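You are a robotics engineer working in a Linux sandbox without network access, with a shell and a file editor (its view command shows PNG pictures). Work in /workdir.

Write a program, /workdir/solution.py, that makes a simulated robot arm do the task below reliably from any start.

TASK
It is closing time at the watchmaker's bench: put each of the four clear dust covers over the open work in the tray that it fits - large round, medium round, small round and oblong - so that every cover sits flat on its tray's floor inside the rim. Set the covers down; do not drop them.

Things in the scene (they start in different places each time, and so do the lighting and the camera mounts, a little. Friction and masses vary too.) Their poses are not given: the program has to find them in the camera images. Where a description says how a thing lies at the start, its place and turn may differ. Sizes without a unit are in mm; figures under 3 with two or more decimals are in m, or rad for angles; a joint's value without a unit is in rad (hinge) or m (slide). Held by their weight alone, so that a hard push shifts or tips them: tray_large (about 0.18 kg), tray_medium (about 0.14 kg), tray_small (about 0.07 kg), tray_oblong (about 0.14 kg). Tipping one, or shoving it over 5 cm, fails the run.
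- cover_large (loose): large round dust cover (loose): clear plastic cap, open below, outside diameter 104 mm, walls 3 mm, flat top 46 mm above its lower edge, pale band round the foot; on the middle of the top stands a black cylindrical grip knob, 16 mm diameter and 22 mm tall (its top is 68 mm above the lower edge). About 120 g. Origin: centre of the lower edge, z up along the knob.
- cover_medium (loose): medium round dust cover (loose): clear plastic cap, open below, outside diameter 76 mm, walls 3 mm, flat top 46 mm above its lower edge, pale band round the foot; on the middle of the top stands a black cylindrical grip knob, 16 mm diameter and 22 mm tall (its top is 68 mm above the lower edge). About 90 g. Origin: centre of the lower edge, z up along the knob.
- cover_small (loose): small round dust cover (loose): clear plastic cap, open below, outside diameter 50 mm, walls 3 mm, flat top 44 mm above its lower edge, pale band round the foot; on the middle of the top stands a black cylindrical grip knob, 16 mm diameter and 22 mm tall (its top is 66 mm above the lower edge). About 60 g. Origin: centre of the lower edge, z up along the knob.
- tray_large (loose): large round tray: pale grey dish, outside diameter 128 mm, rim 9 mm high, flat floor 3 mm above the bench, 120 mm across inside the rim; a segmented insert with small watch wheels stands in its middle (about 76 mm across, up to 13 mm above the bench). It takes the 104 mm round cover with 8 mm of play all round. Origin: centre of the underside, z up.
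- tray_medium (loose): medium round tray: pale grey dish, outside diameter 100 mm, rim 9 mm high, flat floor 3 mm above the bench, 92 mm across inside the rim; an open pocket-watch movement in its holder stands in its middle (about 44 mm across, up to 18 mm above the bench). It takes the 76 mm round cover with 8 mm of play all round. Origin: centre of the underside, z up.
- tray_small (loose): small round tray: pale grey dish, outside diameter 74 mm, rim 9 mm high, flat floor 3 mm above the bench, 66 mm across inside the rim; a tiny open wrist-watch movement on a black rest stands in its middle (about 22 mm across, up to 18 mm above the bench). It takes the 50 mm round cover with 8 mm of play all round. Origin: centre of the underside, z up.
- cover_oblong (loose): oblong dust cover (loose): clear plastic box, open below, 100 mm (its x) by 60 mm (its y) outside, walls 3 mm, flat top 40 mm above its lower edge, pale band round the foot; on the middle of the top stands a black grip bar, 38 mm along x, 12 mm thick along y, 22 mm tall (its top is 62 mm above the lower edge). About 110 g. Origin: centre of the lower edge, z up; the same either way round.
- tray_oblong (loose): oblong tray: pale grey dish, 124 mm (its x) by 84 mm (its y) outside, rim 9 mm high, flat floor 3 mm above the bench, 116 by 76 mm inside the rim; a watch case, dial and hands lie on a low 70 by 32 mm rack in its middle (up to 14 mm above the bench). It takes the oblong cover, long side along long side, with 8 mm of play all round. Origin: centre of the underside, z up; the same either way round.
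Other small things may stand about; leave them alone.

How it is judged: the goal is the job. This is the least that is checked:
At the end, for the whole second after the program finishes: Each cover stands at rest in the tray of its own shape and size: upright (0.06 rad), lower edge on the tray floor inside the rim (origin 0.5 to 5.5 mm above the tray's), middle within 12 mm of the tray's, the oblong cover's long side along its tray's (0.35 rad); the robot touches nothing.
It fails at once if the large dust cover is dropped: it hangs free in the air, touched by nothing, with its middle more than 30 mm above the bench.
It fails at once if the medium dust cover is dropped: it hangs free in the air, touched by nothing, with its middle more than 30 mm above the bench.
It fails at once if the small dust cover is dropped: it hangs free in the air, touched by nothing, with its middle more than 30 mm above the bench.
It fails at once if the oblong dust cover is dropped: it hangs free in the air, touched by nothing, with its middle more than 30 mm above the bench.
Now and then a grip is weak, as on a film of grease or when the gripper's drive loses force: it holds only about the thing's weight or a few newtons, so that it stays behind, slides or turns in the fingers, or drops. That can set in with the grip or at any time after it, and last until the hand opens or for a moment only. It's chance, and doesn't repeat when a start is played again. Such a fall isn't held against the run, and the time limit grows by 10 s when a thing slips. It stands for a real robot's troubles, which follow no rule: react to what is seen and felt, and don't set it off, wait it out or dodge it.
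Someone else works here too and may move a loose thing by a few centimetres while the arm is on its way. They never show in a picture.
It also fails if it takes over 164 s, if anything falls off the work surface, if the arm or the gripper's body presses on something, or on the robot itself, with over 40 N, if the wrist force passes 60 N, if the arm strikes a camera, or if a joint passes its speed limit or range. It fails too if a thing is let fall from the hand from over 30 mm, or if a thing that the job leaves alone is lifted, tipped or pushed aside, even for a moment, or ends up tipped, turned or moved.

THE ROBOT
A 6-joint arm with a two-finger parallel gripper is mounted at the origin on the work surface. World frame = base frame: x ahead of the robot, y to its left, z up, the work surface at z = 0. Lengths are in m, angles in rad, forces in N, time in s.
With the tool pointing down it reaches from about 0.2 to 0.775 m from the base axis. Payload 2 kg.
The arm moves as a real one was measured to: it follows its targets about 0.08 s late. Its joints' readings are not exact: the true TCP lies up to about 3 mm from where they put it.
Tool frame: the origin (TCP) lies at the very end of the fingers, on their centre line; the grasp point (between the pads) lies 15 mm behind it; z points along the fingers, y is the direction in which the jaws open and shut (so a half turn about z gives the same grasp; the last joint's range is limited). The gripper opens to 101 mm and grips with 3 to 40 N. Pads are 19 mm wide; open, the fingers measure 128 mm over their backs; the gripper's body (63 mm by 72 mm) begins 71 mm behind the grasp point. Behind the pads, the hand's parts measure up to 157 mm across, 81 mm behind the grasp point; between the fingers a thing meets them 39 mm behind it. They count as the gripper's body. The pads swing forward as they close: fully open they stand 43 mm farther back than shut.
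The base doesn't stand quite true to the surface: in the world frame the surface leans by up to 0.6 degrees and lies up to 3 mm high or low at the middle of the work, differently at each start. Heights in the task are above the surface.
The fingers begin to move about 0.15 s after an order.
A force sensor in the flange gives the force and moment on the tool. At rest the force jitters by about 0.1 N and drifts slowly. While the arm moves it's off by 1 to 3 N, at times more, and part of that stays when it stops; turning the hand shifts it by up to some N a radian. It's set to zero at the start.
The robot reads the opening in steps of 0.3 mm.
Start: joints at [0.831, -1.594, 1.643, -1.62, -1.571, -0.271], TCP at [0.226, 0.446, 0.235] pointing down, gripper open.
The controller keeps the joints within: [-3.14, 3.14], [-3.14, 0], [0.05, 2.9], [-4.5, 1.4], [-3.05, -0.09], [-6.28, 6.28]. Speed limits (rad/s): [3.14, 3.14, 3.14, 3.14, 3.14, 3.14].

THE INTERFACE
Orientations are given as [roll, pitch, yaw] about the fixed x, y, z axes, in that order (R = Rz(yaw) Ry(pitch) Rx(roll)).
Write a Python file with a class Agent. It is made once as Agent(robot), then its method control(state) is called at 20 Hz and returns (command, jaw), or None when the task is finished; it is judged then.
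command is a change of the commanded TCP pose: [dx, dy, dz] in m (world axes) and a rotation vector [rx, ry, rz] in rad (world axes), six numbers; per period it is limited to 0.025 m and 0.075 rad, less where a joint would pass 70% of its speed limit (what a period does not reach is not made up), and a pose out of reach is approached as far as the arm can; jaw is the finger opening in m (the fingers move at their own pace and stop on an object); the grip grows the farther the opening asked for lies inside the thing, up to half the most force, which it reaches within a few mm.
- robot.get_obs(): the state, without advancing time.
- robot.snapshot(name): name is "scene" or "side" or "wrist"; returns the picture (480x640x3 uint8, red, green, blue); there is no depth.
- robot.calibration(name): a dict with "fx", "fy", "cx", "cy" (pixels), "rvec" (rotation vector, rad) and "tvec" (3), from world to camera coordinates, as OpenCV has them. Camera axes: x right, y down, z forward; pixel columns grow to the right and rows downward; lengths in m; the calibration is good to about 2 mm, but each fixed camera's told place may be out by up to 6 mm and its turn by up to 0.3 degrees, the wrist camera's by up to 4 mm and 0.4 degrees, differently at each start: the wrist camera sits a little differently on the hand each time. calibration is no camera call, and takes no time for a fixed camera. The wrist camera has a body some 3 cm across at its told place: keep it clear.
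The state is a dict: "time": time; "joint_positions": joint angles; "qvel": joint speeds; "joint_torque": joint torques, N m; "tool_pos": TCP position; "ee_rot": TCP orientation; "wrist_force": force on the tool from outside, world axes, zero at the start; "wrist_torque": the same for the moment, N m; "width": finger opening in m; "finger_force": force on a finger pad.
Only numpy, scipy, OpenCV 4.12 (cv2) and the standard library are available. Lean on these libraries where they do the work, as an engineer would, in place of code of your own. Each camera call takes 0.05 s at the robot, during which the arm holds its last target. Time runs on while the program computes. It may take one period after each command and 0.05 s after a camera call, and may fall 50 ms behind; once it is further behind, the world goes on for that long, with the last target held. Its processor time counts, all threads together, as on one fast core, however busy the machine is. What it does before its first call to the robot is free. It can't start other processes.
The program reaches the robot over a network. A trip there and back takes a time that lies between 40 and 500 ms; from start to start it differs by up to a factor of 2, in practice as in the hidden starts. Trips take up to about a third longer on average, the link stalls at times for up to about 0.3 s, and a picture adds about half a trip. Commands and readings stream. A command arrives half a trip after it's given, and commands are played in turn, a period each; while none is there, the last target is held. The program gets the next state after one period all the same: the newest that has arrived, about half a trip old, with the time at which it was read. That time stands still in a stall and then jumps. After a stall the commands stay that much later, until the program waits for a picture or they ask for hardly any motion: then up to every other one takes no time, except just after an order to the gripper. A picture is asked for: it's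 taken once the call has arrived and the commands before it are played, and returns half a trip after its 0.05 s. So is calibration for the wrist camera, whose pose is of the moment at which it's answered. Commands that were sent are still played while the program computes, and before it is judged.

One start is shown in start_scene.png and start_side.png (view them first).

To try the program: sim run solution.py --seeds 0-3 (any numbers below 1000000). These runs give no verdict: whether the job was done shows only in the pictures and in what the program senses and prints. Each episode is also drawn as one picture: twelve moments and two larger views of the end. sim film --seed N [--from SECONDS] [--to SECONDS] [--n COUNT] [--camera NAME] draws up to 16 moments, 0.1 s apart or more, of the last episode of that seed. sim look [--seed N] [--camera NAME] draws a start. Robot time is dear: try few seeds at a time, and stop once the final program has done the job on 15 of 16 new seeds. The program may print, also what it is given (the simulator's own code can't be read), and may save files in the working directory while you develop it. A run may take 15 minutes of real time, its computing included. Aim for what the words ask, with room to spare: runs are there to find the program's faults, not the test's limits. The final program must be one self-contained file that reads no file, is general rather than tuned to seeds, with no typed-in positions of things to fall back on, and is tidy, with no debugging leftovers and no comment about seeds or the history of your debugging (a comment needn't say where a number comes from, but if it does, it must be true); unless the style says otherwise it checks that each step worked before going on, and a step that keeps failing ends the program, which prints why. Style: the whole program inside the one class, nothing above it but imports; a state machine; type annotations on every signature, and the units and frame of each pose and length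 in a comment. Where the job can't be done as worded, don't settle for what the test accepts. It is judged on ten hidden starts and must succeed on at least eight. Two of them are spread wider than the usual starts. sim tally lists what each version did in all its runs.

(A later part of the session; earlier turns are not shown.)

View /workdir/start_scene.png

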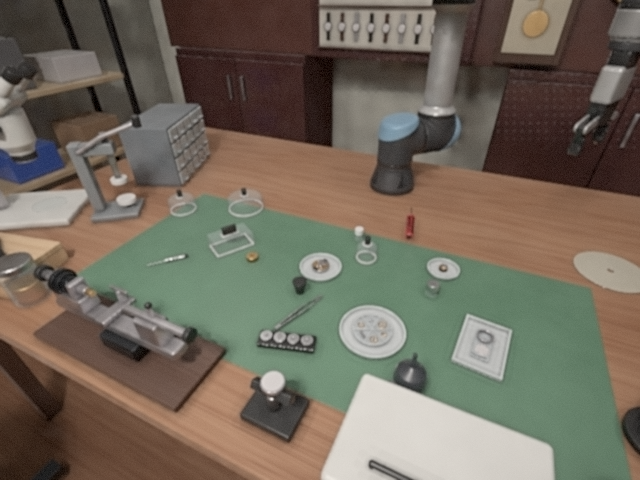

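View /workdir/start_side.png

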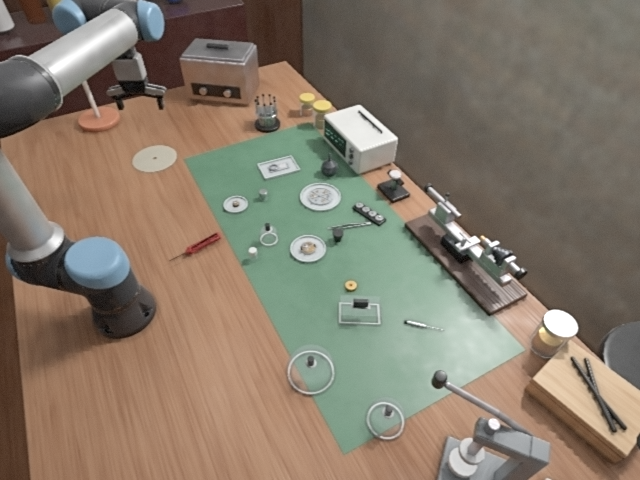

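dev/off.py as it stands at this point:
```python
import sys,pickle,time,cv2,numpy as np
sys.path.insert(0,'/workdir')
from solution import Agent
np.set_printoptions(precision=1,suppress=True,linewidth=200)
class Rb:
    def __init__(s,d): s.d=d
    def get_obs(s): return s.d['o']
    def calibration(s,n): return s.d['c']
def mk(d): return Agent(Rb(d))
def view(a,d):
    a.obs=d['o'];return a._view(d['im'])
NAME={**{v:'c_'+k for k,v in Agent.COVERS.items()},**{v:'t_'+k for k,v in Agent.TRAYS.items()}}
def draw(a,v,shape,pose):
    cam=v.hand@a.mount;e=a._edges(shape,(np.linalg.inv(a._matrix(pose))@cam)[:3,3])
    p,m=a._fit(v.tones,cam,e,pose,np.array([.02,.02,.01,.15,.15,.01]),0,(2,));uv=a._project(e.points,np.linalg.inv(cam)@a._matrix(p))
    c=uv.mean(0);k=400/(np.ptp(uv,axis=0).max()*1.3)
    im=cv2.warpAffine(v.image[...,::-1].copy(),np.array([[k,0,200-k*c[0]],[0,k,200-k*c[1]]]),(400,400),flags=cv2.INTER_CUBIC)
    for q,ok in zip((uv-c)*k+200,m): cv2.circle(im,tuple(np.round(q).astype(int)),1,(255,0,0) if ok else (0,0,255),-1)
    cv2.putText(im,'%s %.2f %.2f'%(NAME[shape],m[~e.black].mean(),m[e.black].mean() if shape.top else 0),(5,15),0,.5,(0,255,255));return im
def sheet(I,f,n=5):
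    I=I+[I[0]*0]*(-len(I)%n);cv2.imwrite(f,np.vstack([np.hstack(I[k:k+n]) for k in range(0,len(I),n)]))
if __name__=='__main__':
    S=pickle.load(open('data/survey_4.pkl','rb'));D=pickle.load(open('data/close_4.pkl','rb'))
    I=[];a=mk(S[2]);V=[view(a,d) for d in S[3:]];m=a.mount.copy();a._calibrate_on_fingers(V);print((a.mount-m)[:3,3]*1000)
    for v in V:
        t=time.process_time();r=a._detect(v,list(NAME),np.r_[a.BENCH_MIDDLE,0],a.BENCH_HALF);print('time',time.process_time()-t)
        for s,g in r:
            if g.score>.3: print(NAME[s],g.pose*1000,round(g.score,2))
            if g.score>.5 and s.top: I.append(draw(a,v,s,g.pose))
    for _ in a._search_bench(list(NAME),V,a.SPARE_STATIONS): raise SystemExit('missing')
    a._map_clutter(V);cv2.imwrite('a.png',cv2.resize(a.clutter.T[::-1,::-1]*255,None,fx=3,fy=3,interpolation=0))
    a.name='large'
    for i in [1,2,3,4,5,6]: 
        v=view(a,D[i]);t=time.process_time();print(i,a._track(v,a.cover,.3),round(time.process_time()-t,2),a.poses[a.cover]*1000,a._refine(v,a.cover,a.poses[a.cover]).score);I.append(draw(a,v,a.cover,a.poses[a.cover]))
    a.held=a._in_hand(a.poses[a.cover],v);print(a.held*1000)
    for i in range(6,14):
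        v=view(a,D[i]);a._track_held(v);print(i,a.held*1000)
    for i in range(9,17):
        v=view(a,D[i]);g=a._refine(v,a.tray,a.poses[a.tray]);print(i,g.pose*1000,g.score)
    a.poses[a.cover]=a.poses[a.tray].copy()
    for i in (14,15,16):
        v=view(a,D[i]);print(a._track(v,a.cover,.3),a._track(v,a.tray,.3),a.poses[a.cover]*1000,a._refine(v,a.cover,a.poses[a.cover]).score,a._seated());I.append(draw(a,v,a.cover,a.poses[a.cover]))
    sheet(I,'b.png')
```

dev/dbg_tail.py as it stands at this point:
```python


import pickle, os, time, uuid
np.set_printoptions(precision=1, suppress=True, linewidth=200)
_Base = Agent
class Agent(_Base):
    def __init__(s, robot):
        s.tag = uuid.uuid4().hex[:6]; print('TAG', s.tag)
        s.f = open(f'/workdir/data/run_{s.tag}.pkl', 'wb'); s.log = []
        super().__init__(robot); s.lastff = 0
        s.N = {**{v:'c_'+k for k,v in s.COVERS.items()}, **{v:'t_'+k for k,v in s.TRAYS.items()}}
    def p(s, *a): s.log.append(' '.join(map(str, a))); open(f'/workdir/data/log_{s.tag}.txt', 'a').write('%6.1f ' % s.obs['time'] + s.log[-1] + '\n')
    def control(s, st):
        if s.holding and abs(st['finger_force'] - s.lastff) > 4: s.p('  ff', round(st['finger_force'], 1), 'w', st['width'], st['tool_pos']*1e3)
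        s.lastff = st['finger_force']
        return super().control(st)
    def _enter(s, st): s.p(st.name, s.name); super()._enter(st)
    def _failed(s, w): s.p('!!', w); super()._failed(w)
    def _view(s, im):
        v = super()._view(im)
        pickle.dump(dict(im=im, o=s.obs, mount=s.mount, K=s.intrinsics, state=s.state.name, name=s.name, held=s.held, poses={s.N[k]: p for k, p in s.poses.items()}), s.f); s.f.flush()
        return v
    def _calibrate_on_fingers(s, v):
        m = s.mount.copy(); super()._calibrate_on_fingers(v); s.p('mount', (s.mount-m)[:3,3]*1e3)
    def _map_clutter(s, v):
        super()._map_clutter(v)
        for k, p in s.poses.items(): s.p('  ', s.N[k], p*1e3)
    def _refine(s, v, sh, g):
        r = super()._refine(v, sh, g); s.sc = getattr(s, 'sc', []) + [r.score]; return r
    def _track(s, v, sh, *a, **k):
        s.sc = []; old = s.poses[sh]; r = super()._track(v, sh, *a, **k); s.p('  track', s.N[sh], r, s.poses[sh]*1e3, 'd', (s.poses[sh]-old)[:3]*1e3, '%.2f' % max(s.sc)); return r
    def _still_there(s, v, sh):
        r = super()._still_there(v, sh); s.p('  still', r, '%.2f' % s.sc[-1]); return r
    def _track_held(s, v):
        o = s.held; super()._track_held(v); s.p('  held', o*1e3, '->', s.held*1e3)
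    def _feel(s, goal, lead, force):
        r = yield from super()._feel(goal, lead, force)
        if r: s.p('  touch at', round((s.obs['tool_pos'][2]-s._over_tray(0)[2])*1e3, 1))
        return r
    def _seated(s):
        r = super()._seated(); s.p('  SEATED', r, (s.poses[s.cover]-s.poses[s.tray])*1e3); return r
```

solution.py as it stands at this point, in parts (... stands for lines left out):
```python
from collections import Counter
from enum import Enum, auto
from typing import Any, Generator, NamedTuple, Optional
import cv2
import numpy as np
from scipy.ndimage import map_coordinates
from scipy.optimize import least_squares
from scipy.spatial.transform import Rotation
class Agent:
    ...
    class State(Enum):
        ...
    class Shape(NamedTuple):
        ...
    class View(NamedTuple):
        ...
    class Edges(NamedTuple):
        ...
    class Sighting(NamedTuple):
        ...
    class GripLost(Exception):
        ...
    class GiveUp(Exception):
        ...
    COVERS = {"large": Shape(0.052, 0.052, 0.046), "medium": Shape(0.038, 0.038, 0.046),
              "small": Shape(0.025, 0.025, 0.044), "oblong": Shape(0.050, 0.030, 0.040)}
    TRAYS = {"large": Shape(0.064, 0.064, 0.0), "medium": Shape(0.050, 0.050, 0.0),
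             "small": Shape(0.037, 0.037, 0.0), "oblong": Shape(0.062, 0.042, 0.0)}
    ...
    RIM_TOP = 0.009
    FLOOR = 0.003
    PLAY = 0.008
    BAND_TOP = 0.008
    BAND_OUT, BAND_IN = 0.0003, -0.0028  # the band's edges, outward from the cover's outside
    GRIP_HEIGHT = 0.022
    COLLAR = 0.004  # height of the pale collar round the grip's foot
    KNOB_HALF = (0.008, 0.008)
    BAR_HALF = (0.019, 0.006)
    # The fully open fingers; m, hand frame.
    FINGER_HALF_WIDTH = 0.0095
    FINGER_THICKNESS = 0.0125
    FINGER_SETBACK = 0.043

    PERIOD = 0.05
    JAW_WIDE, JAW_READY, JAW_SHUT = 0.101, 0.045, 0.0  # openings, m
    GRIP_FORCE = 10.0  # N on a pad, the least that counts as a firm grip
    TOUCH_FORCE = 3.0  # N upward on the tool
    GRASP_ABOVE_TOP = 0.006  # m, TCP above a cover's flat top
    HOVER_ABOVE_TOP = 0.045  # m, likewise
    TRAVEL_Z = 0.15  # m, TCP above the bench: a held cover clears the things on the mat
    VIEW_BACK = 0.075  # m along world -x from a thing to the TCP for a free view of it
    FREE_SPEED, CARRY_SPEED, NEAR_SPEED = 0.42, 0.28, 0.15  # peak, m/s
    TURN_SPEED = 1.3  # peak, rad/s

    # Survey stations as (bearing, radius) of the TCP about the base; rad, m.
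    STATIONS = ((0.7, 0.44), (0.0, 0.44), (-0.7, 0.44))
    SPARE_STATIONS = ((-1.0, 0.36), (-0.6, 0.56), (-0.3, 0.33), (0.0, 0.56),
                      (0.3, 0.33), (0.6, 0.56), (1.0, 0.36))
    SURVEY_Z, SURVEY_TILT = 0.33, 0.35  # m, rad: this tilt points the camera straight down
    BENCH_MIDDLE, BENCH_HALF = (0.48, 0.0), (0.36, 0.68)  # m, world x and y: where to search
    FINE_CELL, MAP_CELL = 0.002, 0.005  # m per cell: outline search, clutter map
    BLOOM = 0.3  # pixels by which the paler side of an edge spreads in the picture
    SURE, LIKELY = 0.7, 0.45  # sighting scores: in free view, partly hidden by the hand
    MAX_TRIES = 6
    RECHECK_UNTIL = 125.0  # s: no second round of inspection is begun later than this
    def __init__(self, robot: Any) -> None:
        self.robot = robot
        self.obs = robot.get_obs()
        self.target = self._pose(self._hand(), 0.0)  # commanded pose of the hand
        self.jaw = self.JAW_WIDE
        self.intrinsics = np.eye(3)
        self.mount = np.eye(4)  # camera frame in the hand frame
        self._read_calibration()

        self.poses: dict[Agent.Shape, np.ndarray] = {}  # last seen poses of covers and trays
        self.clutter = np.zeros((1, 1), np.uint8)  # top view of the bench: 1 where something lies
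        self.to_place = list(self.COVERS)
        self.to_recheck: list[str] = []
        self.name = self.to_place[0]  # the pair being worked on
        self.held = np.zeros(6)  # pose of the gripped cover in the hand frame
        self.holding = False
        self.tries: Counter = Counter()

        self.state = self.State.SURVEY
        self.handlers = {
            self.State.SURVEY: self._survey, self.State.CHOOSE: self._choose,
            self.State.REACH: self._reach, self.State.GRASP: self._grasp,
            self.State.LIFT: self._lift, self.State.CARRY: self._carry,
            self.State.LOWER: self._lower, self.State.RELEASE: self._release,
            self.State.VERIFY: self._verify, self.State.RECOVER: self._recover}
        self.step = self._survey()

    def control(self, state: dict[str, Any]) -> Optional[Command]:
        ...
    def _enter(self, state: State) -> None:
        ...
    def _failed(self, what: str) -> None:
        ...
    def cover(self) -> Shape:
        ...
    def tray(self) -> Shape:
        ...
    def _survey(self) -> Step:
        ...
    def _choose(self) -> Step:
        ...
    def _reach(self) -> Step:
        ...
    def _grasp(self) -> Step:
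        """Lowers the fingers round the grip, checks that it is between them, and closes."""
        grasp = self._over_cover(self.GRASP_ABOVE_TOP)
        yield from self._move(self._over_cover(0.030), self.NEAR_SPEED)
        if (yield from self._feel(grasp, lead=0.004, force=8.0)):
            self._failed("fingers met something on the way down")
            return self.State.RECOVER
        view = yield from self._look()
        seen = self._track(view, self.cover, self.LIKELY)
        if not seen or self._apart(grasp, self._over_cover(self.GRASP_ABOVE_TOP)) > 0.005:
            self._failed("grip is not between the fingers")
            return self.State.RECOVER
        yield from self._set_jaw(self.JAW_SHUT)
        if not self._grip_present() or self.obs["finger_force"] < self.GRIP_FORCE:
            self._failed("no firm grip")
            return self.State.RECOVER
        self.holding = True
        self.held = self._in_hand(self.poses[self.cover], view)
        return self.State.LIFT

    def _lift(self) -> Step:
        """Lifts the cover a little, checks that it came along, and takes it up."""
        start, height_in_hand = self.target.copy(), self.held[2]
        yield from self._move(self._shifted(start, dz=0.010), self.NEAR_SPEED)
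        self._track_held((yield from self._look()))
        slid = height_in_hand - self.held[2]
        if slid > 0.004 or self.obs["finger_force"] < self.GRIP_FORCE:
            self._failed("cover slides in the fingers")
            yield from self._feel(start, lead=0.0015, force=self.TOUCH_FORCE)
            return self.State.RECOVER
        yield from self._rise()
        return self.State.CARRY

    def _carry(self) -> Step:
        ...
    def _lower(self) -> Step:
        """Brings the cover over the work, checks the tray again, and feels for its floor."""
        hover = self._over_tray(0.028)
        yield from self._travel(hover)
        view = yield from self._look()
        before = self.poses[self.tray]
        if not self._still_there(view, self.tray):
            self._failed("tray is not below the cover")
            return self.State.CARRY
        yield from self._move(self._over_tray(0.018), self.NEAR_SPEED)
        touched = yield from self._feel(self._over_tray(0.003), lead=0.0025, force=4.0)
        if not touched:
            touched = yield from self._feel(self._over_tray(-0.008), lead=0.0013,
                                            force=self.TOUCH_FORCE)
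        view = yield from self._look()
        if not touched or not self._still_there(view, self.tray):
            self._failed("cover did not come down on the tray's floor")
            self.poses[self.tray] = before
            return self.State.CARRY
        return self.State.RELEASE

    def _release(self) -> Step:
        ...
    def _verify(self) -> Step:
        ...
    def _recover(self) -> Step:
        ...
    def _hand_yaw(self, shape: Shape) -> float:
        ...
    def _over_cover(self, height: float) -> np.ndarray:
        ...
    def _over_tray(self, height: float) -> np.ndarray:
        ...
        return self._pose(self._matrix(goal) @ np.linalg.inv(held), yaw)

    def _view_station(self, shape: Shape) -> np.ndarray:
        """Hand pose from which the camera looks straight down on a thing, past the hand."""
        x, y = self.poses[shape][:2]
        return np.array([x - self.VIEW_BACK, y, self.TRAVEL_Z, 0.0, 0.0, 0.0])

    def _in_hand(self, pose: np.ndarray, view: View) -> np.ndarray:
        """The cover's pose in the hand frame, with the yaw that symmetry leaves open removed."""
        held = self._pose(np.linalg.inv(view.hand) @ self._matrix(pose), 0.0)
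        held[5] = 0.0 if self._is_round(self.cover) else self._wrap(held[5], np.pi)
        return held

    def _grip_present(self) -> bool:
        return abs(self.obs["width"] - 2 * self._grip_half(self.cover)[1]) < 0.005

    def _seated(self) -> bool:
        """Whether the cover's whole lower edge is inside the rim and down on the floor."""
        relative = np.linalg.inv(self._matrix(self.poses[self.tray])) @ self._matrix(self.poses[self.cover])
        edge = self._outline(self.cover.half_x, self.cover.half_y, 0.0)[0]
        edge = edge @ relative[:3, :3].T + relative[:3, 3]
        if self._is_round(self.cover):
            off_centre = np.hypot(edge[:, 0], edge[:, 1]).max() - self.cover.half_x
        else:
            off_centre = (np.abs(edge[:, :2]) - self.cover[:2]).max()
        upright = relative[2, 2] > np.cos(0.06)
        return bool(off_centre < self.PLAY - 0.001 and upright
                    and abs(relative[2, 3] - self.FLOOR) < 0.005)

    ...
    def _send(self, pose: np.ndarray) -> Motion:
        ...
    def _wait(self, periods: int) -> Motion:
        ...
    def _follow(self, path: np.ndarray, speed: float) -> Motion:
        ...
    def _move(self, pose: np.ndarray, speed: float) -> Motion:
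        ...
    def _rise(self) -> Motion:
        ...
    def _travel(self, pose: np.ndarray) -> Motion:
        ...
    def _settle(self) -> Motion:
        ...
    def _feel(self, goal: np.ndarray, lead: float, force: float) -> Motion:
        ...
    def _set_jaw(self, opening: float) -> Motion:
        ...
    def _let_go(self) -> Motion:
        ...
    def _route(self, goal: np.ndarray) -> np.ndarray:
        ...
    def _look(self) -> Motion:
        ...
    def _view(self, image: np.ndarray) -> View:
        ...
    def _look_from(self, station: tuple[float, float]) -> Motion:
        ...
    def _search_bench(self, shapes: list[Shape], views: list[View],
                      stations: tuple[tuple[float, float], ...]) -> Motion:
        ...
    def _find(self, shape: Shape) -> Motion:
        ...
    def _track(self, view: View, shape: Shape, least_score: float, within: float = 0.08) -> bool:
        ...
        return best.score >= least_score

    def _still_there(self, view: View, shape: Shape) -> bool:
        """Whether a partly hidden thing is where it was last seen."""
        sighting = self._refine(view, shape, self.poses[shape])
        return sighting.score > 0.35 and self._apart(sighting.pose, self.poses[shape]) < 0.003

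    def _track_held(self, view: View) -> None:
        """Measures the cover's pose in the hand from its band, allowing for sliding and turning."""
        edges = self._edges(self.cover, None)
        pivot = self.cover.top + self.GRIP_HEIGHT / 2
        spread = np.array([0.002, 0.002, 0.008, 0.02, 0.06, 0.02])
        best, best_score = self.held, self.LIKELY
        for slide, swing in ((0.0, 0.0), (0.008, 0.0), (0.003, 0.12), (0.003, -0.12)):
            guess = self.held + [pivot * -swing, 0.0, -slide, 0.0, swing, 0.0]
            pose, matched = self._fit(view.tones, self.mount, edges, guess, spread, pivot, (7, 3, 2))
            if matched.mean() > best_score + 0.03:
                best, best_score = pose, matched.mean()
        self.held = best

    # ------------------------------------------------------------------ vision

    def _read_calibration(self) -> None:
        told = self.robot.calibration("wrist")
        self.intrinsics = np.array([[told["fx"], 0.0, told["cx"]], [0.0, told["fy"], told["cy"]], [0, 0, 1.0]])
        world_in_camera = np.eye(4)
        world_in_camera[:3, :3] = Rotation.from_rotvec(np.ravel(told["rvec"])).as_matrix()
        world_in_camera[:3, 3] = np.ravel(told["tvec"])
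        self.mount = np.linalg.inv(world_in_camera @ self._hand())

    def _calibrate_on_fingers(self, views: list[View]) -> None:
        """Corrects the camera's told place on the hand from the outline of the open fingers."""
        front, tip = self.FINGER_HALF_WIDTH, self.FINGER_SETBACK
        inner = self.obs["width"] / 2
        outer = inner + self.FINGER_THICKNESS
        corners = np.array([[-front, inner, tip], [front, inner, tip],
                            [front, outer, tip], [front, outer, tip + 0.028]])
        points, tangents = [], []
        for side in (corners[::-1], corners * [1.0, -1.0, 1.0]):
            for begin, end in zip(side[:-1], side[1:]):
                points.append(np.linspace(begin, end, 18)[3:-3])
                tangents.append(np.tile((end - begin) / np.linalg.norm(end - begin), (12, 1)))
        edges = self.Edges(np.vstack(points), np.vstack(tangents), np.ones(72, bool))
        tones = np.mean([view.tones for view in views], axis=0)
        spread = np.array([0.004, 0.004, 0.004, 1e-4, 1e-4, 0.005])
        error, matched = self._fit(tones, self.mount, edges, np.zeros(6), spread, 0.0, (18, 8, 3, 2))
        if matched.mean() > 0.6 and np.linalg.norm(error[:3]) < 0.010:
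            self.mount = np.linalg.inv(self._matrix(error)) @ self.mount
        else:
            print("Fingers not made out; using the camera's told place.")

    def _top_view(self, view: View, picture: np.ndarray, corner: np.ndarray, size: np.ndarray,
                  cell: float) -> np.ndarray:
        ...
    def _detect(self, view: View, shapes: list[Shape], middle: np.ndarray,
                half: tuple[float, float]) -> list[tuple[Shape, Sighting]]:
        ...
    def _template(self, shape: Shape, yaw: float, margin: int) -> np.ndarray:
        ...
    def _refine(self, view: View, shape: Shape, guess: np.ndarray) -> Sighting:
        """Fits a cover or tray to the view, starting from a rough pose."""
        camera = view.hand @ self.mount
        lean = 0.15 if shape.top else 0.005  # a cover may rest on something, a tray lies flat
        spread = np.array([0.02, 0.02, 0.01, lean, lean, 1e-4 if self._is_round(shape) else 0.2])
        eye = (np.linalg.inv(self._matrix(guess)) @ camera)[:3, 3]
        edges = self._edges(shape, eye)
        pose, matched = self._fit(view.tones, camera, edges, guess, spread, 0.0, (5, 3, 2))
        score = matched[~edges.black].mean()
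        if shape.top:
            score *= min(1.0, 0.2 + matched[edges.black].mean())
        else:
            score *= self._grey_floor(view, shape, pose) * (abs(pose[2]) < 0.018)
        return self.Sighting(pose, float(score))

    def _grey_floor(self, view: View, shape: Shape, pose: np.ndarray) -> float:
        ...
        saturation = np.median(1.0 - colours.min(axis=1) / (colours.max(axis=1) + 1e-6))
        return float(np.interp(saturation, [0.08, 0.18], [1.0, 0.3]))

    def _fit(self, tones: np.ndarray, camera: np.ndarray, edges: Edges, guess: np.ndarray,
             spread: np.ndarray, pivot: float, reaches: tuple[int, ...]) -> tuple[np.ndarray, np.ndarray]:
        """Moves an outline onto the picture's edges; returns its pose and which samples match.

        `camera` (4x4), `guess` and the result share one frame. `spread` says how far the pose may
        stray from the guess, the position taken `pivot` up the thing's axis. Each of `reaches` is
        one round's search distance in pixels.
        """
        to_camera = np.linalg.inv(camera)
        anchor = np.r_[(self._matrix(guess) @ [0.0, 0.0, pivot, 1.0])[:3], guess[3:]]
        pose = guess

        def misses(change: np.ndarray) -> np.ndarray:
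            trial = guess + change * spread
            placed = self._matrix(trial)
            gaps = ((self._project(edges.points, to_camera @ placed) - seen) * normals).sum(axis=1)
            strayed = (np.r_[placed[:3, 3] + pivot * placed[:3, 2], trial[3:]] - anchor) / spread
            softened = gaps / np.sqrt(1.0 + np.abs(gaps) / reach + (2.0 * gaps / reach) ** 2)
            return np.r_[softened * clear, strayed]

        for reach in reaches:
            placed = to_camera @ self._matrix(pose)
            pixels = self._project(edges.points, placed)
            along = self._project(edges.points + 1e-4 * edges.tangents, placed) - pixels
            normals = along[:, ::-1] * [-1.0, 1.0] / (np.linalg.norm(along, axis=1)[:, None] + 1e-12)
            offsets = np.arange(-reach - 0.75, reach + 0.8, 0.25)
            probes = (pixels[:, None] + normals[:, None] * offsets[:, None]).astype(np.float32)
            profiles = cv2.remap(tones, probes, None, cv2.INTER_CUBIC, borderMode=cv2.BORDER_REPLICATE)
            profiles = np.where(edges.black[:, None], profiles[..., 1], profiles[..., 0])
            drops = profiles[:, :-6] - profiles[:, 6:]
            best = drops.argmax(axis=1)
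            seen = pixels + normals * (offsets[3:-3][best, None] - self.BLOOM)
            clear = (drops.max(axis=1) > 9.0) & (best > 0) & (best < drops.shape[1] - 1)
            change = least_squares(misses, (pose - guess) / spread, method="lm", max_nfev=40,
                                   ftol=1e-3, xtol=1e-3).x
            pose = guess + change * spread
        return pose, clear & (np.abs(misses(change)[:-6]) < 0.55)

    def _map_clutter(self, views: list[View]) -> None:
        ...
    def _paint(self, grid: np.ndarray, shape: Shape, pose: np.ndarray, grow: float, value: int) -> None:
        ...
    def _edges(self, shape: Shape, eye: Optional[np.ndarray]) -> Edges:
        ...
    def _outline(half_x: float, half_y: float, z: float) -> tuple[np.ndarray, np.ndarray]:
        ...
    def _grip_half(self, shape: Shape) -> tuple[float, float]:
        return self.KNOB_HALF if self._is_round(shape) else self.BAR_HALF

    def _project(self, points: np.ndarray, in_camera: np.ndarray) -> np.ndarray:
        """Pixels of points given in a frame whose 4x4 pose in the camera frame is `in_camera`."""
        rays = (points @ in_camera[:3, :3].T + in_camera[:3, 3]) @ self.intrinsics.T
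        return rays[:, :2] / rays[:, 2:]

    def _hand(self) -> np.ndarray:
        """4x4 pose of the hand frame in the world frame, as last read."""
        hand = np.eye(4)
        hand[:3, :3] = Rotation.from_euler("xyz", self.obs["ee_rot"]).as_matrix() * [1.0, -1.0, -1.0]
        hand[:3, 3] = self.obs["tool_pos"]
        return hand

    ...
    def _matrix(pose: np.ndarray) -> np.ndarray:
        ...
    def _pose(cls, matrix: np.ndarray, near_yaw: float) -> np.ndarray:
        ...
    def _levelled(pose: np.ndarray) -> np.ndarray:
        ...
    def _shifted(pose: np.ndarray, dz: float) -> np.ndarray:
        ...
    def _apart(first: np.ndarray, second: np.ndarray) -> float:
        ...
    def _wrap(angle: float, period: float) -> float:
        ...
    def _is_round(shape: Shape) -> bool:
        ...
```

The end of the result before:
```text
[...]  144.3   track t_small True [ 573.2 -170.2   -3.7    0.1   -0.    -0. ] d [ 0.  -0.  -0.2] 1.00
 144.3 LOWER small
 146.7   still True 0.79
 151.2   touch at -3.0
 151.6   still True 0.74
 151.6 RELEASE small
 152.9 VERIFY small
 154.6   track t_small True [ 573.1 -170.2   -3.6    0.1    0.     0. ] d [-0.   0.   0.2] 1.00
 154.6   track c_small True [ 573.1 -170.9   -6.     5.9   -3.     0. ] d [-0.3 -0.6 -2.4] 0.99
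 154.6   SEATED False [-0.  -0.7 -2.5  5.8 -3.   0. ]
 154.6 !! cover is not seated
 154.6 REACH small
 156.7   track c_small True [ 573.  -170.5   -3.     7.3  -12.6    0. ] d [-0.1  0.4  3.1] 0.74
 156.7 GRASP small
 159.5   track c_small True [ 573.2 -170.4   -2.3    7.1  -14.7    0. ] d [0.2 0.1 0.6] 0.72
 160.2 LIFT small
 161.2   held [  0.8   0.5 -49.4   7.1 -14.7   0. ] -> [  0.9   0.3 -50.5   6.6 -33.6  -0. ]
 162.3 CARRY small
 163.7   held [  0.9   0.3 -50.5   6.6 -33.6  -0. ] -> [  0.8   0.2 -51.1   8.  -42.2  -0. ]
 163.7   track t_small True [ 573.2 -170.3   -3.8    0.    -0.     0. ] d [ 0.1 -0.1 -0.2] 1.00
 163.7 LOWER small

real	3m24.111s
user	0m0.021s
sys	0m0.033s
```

```bash
cd /workdir; cat >> dev/off.py <<'E'
def load(tag):
    f=open(f'/workdir/data/run_{tag}.pkl','rb');L=[]
    while True:
        try: L.append(pickle.load(f))
        except EOFError: return L
SH={v:k for k,v in NAME.items()}
def restore(d):
    a=mk(pickle.load(open('/workdir/data/survey_4.pkl','rb'))[2]);a.mount=d['mount'];a.name=d['name'];a.held=d['held'].copy();a.poses={SH[k]:p for k,p in d['poses'].items()}
    return a,view(a,d)
E
cat > dev/held.py <<'E'
from off import *
I=[]
for tag in sys.argv[1:]:
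  for d in load(tag):
    if d['state'] in('LIFT','CARRY') and d['name'] in ('oblong','small') and len(I)<20:
        a,v=restore(d);a._track_held(v);e=a._edges(a.cover,None);uv=a._project(e.points,np.linalg.inv(a.mount)@a._matrix(a.held))
        im=cv2.resize(v.image[110:330,235:455,::-1],None,fx=2,fy=2,interpolation=cv2.INTER_CUBIC)
        for q in (uv-[235,110])*2+.5: cv2.circle(im,tuple(np.round(q).astype(int)),1,(255,0,0),-1)
        cv2.putText(im,str(a.held*1e3),(5,15),0,.5,(0,255,255));I.append(im)
sheet(I,'a.png',4)
E
python3 dev/held.py 318c16 699a6f
```

View /workdir/a.png

View /workdir/pics/film_8_1.png

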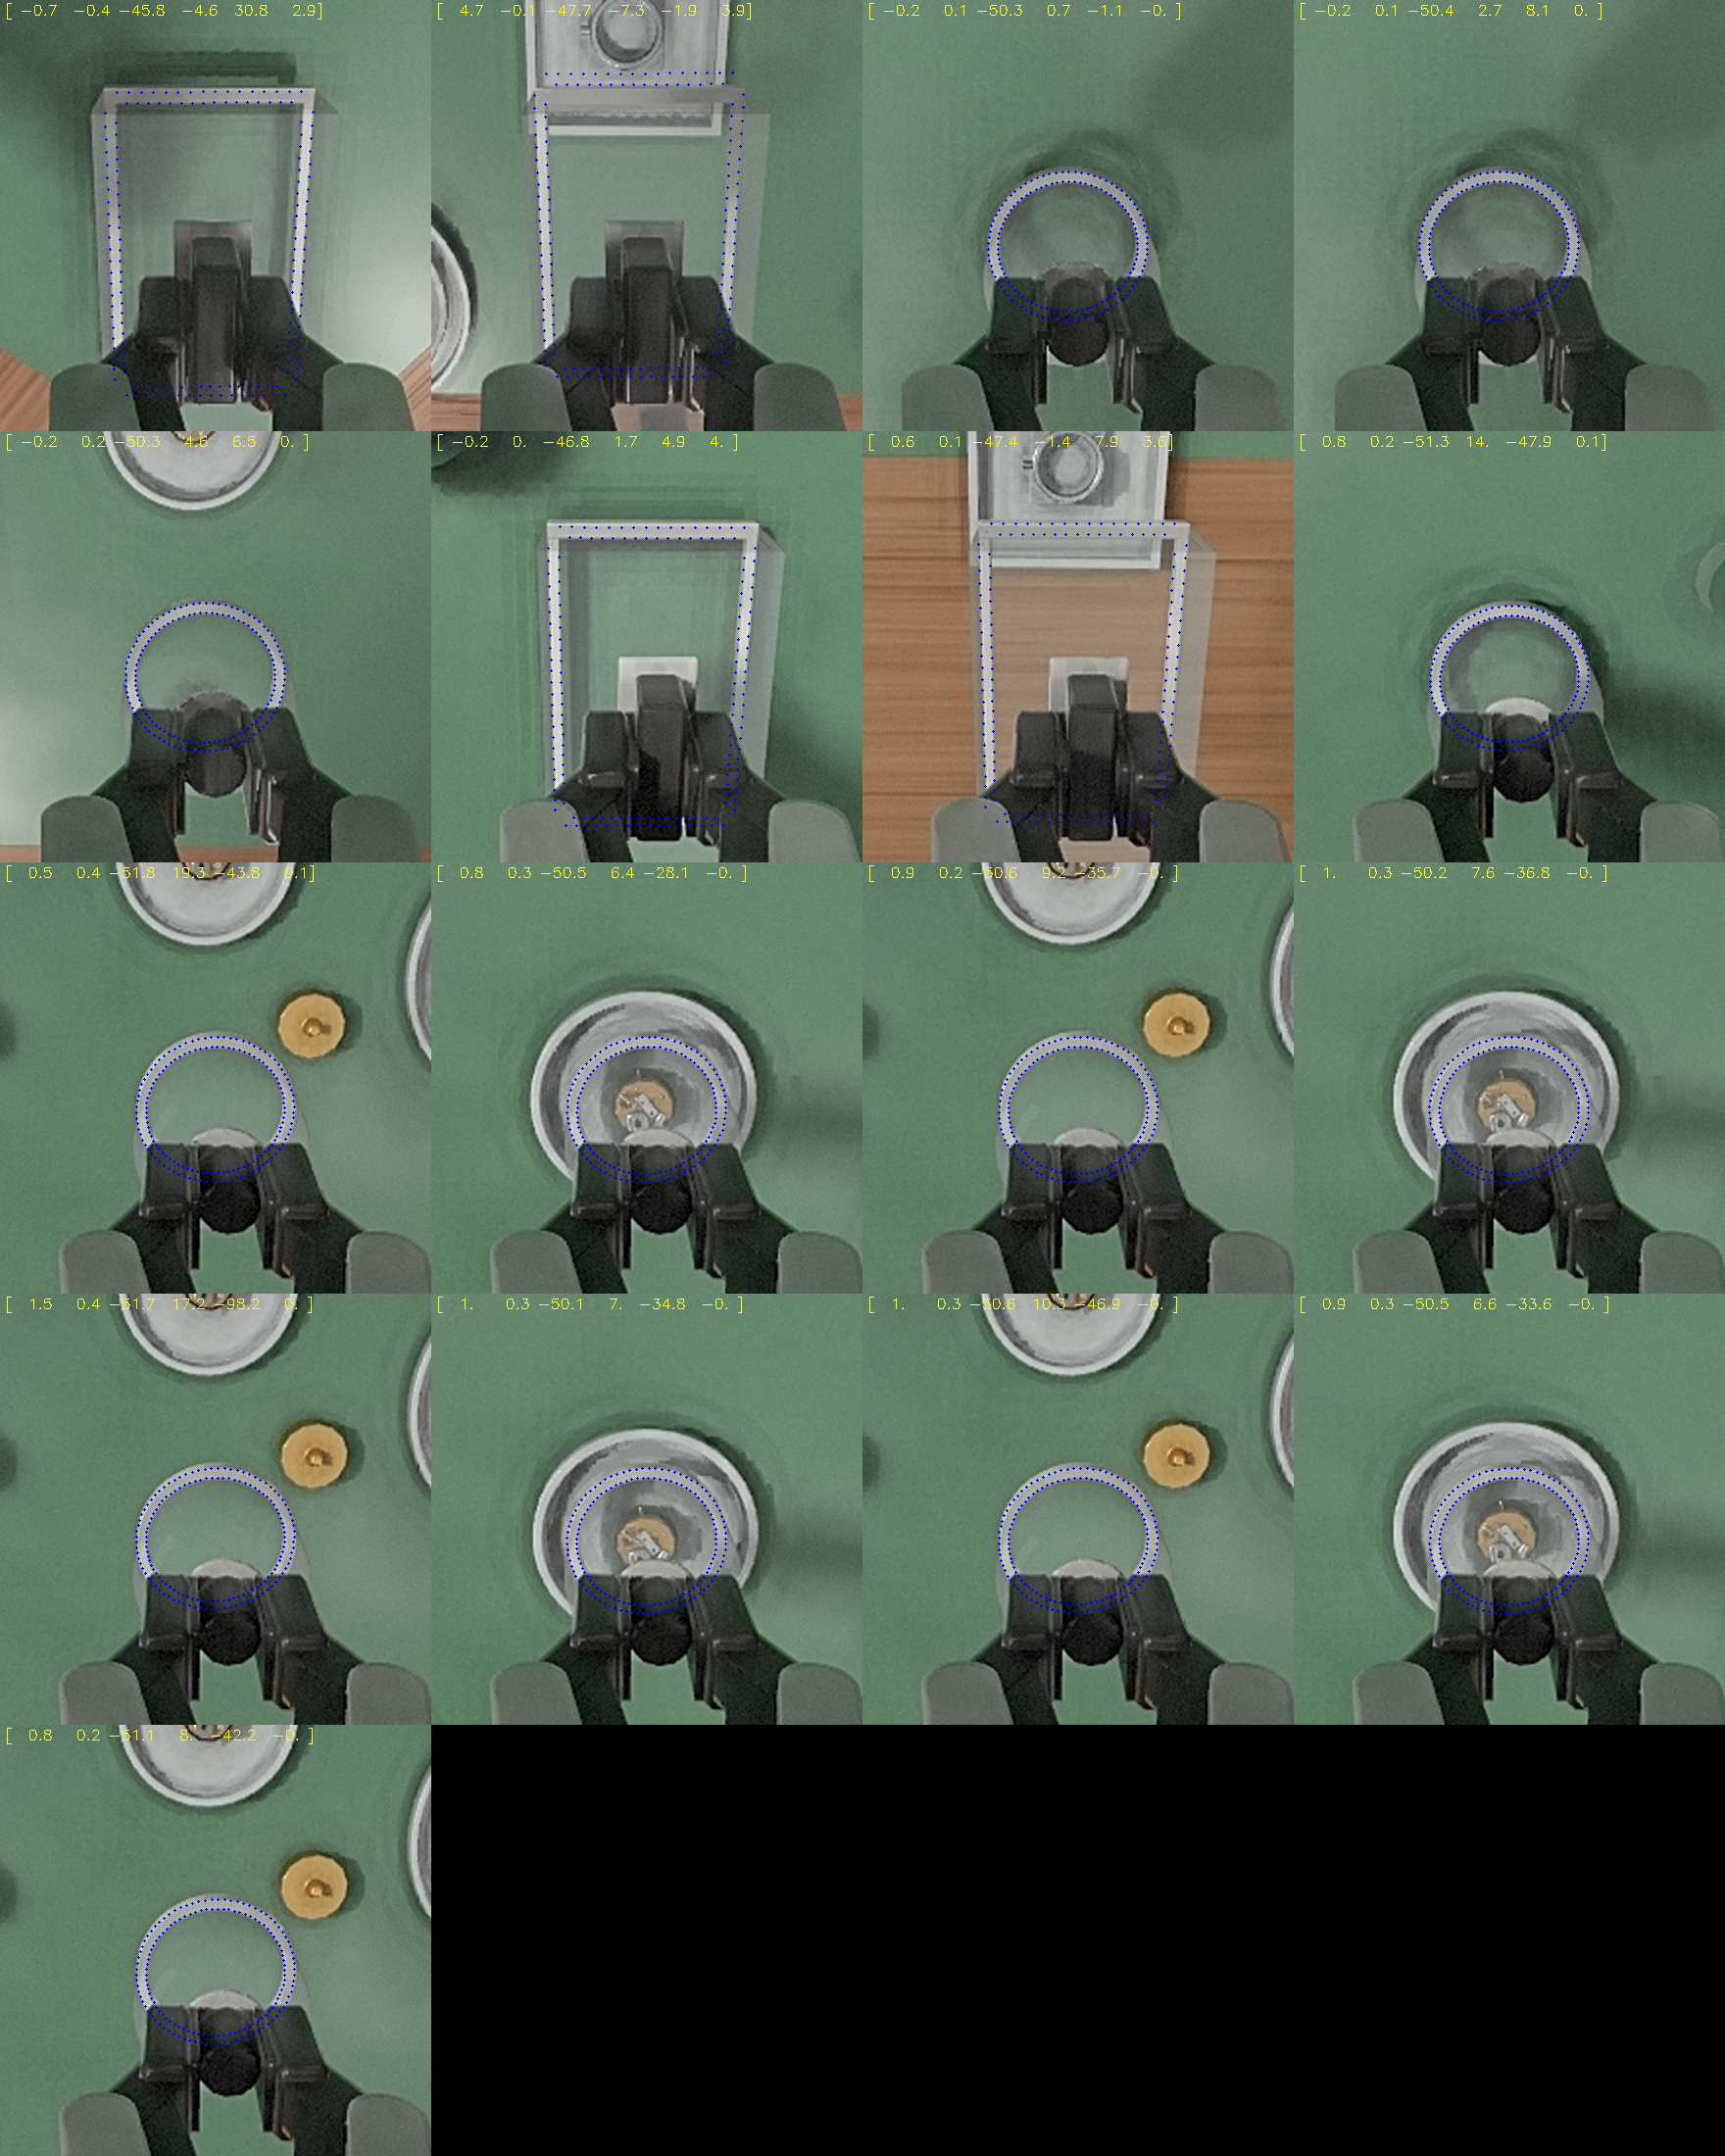

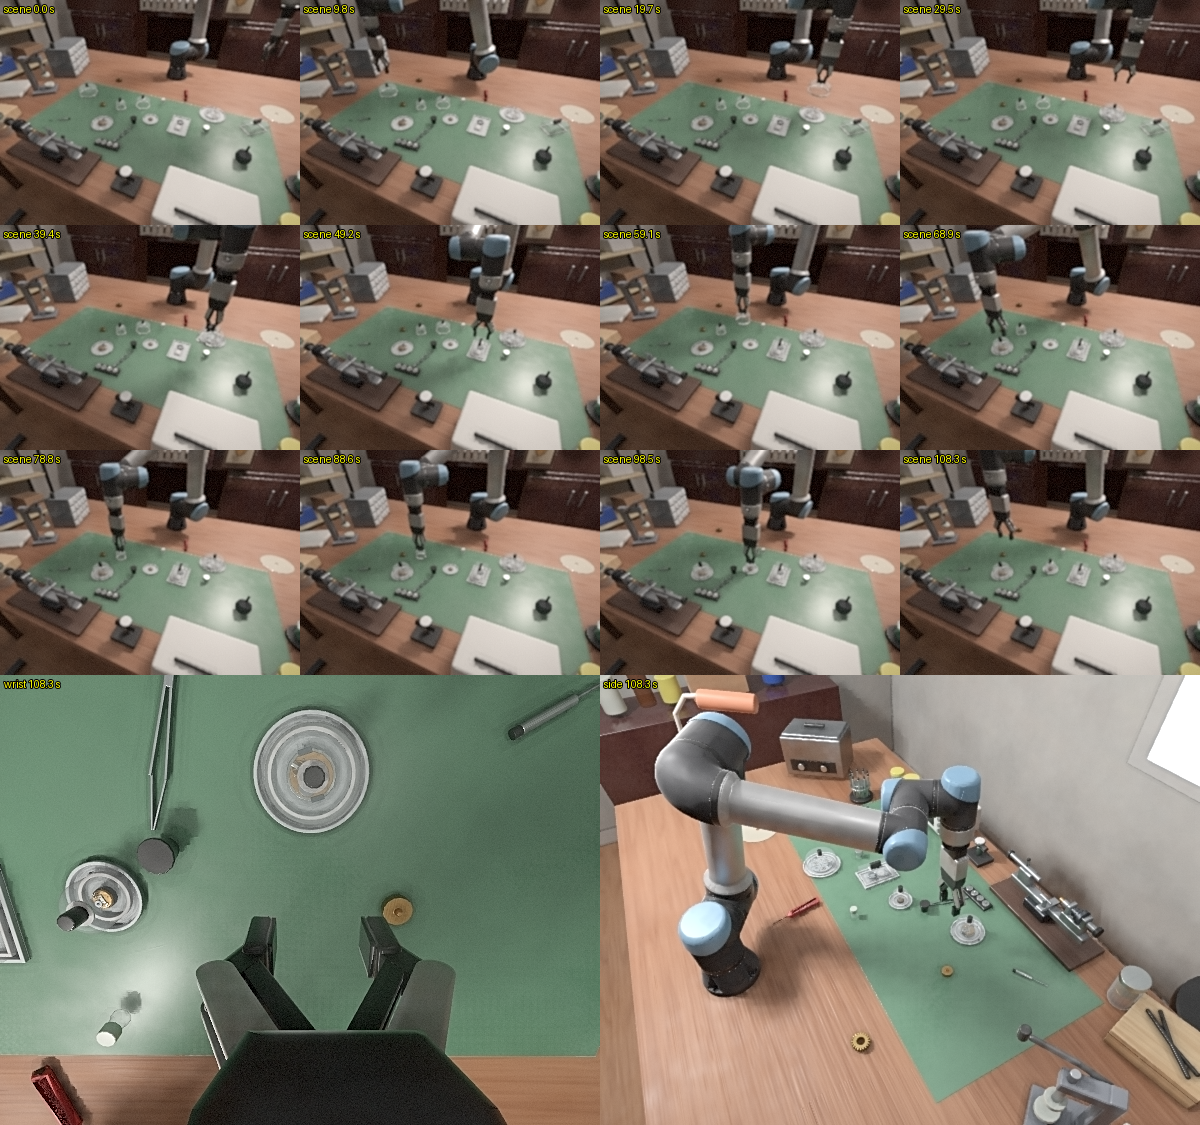

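```bash
cd /workdir; python3 - <<'E'
s=open('solution.py').read()
a=s.index("    def _track_held");b=s.index("    # ------------------------------------------------------------------ vision")
s=s[:a]+'''    def _track_held(self, view: View) -> None:
        """Measures how far the held cover has slid down the pads and swung between them."""
        edges = self._edges(self.cover, None)
        slides, swings = (values.ravel() for values in np.meshgrid(np.arange(-2, 15, 0.5) / 1000,
                                                                   np.arange(-40, 41) / 100))
        turns = Rotation.from_rotvec(np.outer(swings, [0.0, 1.0, 0.0])).as_matrix()
        pivot = np.array([self.gripped[0], 0.0, self.GRIP_HEIGHT / 2])  # hand frame
        origins = pivot + turns @ (self.gripped - pivot) - np.outer(slides, [0.0, 0.0, 1.0])
        to_camera = np.linalg.inv(self.mount)
        points = edges.points @ turns.transpose(0, 2, 1) + origins[:, None]
        pixels = self._project(points.reshape(-1, 3), to_camera).reshape(len(slides), -1, 2)
        normals = self._normals(edges, to_camera @ self._matrix(self.held))
        pale = np.ascontiguousarray(view.tones[..., 0])
        paler, darker = (cv2.remap(pale, (pixels + side * normals).astype(np.float32), None, cv2.INTER_LINEAR)
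                         for side in (-0.75, 0.75))
        drops = paler - darker
        support = np.tanh(np.maximum(drops, -0.6 * drops) / 20.0).mean(axis=1)  # a tray can be paler still
        change = np.linalg.norm(origins - self.held[:3], axis=1)
        best = np.argmax(support - np.minimum(20.0 * change, 0.1))
        self.held = np.r_[origins[best], 0.0, swings[best], 0.0]

'''+s[b:]
a=s.index("    def _in_hand");b=s.index("    def _grip_present")
s=s[:a]+s[b:]
s=s.replace("""        self.held = self._in_hand(self.poses[self.cover], view)
""","""        in_hand = np.linalg.solve(view.hand, np.r_[self.poses[self.cover][:3], 1.0])
        self.gripped = in_hand[:3] * [1.0, 0.0, 1.0]  # the closing pads centre the grip
        self.held = np.r_[self.gripped, 0.0, 0.0, 0.0]
""")
s=s.replace("""        self.held = np.zeros(6)  # pose of the gripped cover in the hand frame
""","""        self.gripped = np.zeros(3)  # the cover's origin in the hand frame as the fingers closed
        self.held = np.zeros(6)  # the cover's pose in the hand frame now
""")
s=s.replace("""        start, height_in_hand = self.target.copy(), self.held[2]
""","""        start = self.target.copy()
""").replace("slid = height_in_hand - self.held[2]","slid = self.gripped[2] - self.held[2]")
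s=s.replace("""            pixels = self._project(edges.points, placed)
            along = self._project(edges.points + 1e-4 * edges.tangents, placed) - pixels
            normals = along[:, ::-1] * [-1.0, 1.0] / (np.linalg.norm(along, axis=1)[:, None] + 1e-12)
""","""            pixels, normals = self._project(edges.points, placed), self._normals(edges, placed)
""")
s=s.replace("""    def _hand(self)""",'''    def _normals(self, edges: Edges, in_camera: np.ndarray) -> np.ndarray:
        """Unit vectors in the picture, across each edge sample from its paler to its darker side."""
        along = (self._project(edges.points + 1e-4 * edges.tangents, in_camera)
                 - self._project(edges.points, in_camera))
        return along[:, ::-1] * [-1.0, 1.0] / (np.linalg.norm(along, axis=1)[:, None] + 1e-12)

    def _hand(self)''')
s=s.replace("""        return bool(off_centre < self.PLAY - 0.001 and upright
                    and abs(relative[2, 3] - self.FLOOR) < 0.005)""","""        return bool(off_centre < self.PLAY - 0.001 and upright and relative[2, 3] < self.RIM_TOP)""")
s=s.replace("VIEW_BACK = 0.075","VIEW_BACK = 0.08").replace("self._over_tray(0.003), lead=0.0025","self._over_tray(0.001), lead=0.0025").replace("self._over_tray(-0.008)","self._over_tray(-0.010)").replace("GRIP_FORCE = 10.0","GRIP_FORCE = 7.0")
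# the fit's pivot is no longer needed
s=s.replace("spread: np.ndarray, pivot: float, reaches","spread: np.ndarray, reaches").replace("spread, 0.0, (","spread, (")
s=s.replace("""`spread` says how far the pose may
        stray from the guess, the position taken `pivot` up the thing's axis. Each of `reaches` is
        one round's search distance in pixels.""","""`spread` says how far the pose may
        stray from the guess. Each of `reaches` is one round's search distance in pixels.""")
s=s.replace("""        anchor = np.r_[(self._matrix(guess) @ [0.0, 0.0, pivot, 1.0])[:3], guess[3:]]
""","").replace("""            trial = guess + change * spread
            placed = self._matrix(trial)
            gaps = ((self._project(edges.points, to_camera @ placed) - seen) * normals).sum(axis=1)
            strayed = (np.r_[placed[:3, 3] + pivot * placed[:3, 2], trial[3:]] - anchor) / spread
""","""            trial = to_camera @ self._matrix(guess + change * spread)
            gaps = ((self._project(edges.points, trial) - seen) * normals).sum(axis=1)
""").replace("softened * clear, strayed]","softened * clear, change]")
open('solution.py','w').write(s)
s=open('dev/held.py').read()
s=s.replace("a,v=restore(d);","a,v=restore(d)\n        if d['state']=='LIFT': G=a.held[:3]*[1,0,1]\n        a.gripped=G;a.held=np.r_[G,0,0,0];t=time.process_time();a._track_held(v);print(d['name'],G*1e3,a.held*1e3,round(time.process_time()-t,2),end=' fake:')\n        a.gripped=G+[0,0,.008];a.held=np.r_[a.gripped,0,0,0];a._track_held(v);print(a.held*1e3)\n        ").replace(" and d['name'] in ('oblong','small') and len(I)<20","")
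open('dev/held.py','w').write(s)
s=open('dev/off.py').read();s=s.replace(".01]),0,(2,))",".01]),(2,))");open('dev/off.py','w').write(s)
s=open('dev/dbg_tail.py').read();s=s.replace("s.p(st.name, s.name)","s.p(st.name, s.name, 'ff %.1f' % s.obs['finger_force'])").replace("held=s.held,","held=s.held, gripped=s.gripped,");open('dev/dbg_tail.py','w').write(s)
E
python3 dev/held.py 318c16 699a6f
```

```text
large [ -0.3  -0.  -51.8] [ -0.3   0.  -52.3   0.    0.    0. ] 0.1 fake:[ -0.3   0.  -52.3   0.    0.    0. ]
large [ -0.3  -0.  -51.8] [ -0.3   0.  -51.8   0.    0.    0. ] 0.09 fake:[ -0.3   0.  -52.8   0.    0.    0. ]
oblong [ -0.3  -0.  -45.8] [  0.8   0.  -45.8   0.  -20.    0. ] 0.1 fake:[  0.7   0.  -46.3   0.  -20.    0. ]
oblong [ -0.3  -0.  -45.8] [ -0.3   0.  -45.8   0.    0.    0. ] 0.08 fake:[ -5.7   0.  -46.    0.  110.    0. ]
medium [ -0.2  -0.  -51.8] [ -0.2   0.  -51.8   0.    0.    0. ] 0.09 fake:[ -0.2   0.  -52.3   0.    0.    0. ]
medium [ -0.2  -0.  -51.8] [ -0.2   0.  -51.8   0.    0.    0. ] 0.09 fake:[ -0.2   0.  -52.8   0.    0.    0. ]
small [ -0.1   0.  -49.8] [ -0.1   0.  -49.8   0.    0.    0. ] 0.09 fake:[ -0.6   0.  -51.8   0.   10.    0. ]
small [ -0.   -0.  -49.7] [ -0.    0.  -49.7   0.    0.    0. ] 0.09 fake:[ -0.    0.  -50.7   0.    0.    0. ]
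small [ -0.   -0.  -49.7] [ -0.    0.  -49.7   0.    0.    0. ] 0.08 fake:[ -0.6   0.  -51.7   0.   10.    0. ]
medium [  0.5   0.  -51.6] [  0.5   0.  -51.6   0.    0.    0. ] 0.1 fake:[ -0.    0.  -53.6   0.   10.    0. ]
medium [  0.5   0.  -51.6] [  0.5   0.  -52.1   0.    0.    0. ] 0.08 fake:[  0.5   0.  -52.6   0.    0.    0. ]
large [  0.4   0.  -51.8] [  0.4   0.  -52.3   0.    0.    0. ] 0.1 fake:[  0.4   0.  -52.3   0.    0.    0. ]
large [  0.4   0.  -51.8] [  0.4   0.  -52.3   0.    0.    0. ] 0.08 fake:[  0.4   0.  -52.8   0.    0.    0. ]
oblong [  0.3   0.  -45.4] [  0.8   0.  -46.4   0.  -10.    0. ] 0.08 fake:[  0.7   0.  -46.9   0.  -10.    0. ]
oblong [  0.3   0.  -45.4] [  0.3   0.  -46.4   0.    0.    0. ] 0.1 fake:[  4.1   0.  -49.3   0.  -80.    0. ]
small [  0.6   0.  -50. ] [  0.6   0.  -50.    0.    0.    0. ] 0.09 fake:[ -0.5   0.  -53.5   0.   20.    0. ]
small [  0.6   0.  -50. ] [  0.6   0.  -50.    0.    0.    0. ] 0.09 fake:[ -0.5   0.  -54.    0.   20.    0. ]
small [  0.9   0.  -49.2] [  0.9   0.  -49.2   0.    0.    0. ] 0.09 fake:[  0.4   0.  -51.2   0.   10.    0. ]
small [  0.9   0.  -49.2] [  0.9   0.  -49.2   0.    0.    0. ] 0.08 fake:[ -0.2   0.  -53.2   0.   20.    0. ]
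small [  0.8   0.  -49.3] [  0.8   0.  -49.3   0.    0.    0. ] 0.1 fake:[  0.3   0.  -50.8   0.   10.    0. ]
small [  0.8   0.  -49.3] [  0.8   0.  -49.3   0.    0.    0. ] 0.11 fake:[ -0.2   0.  -53.3   0.   20.    0. ]
small [  0.9   0.  -49. ] [  0.9   0.  -49.    0.    0.    0. ] 0.09 fake:[ -0.6   0.  -53.5   0.   30.    0. ]
small [  0.9   0.  -49. ] [  0.9   0.  -49.    0.    0.    0. ] 0.09 fake:[ -0.1   0.  -52.5   0.   20.    0. ]
small [  0.8   0.  -49.4] [  0.8   0.  -49.4   0.    0.    0. ] 0.08 fake:[  0.3   0.  -50.9   0.   10.    0. ]
small [  0.8   0.  -49.4] [  0.8   0.  -49.4   0.    0.    0. ] 0.09 fake:[ -0.2   0.  -52.9   0.   20.    0. ]
```

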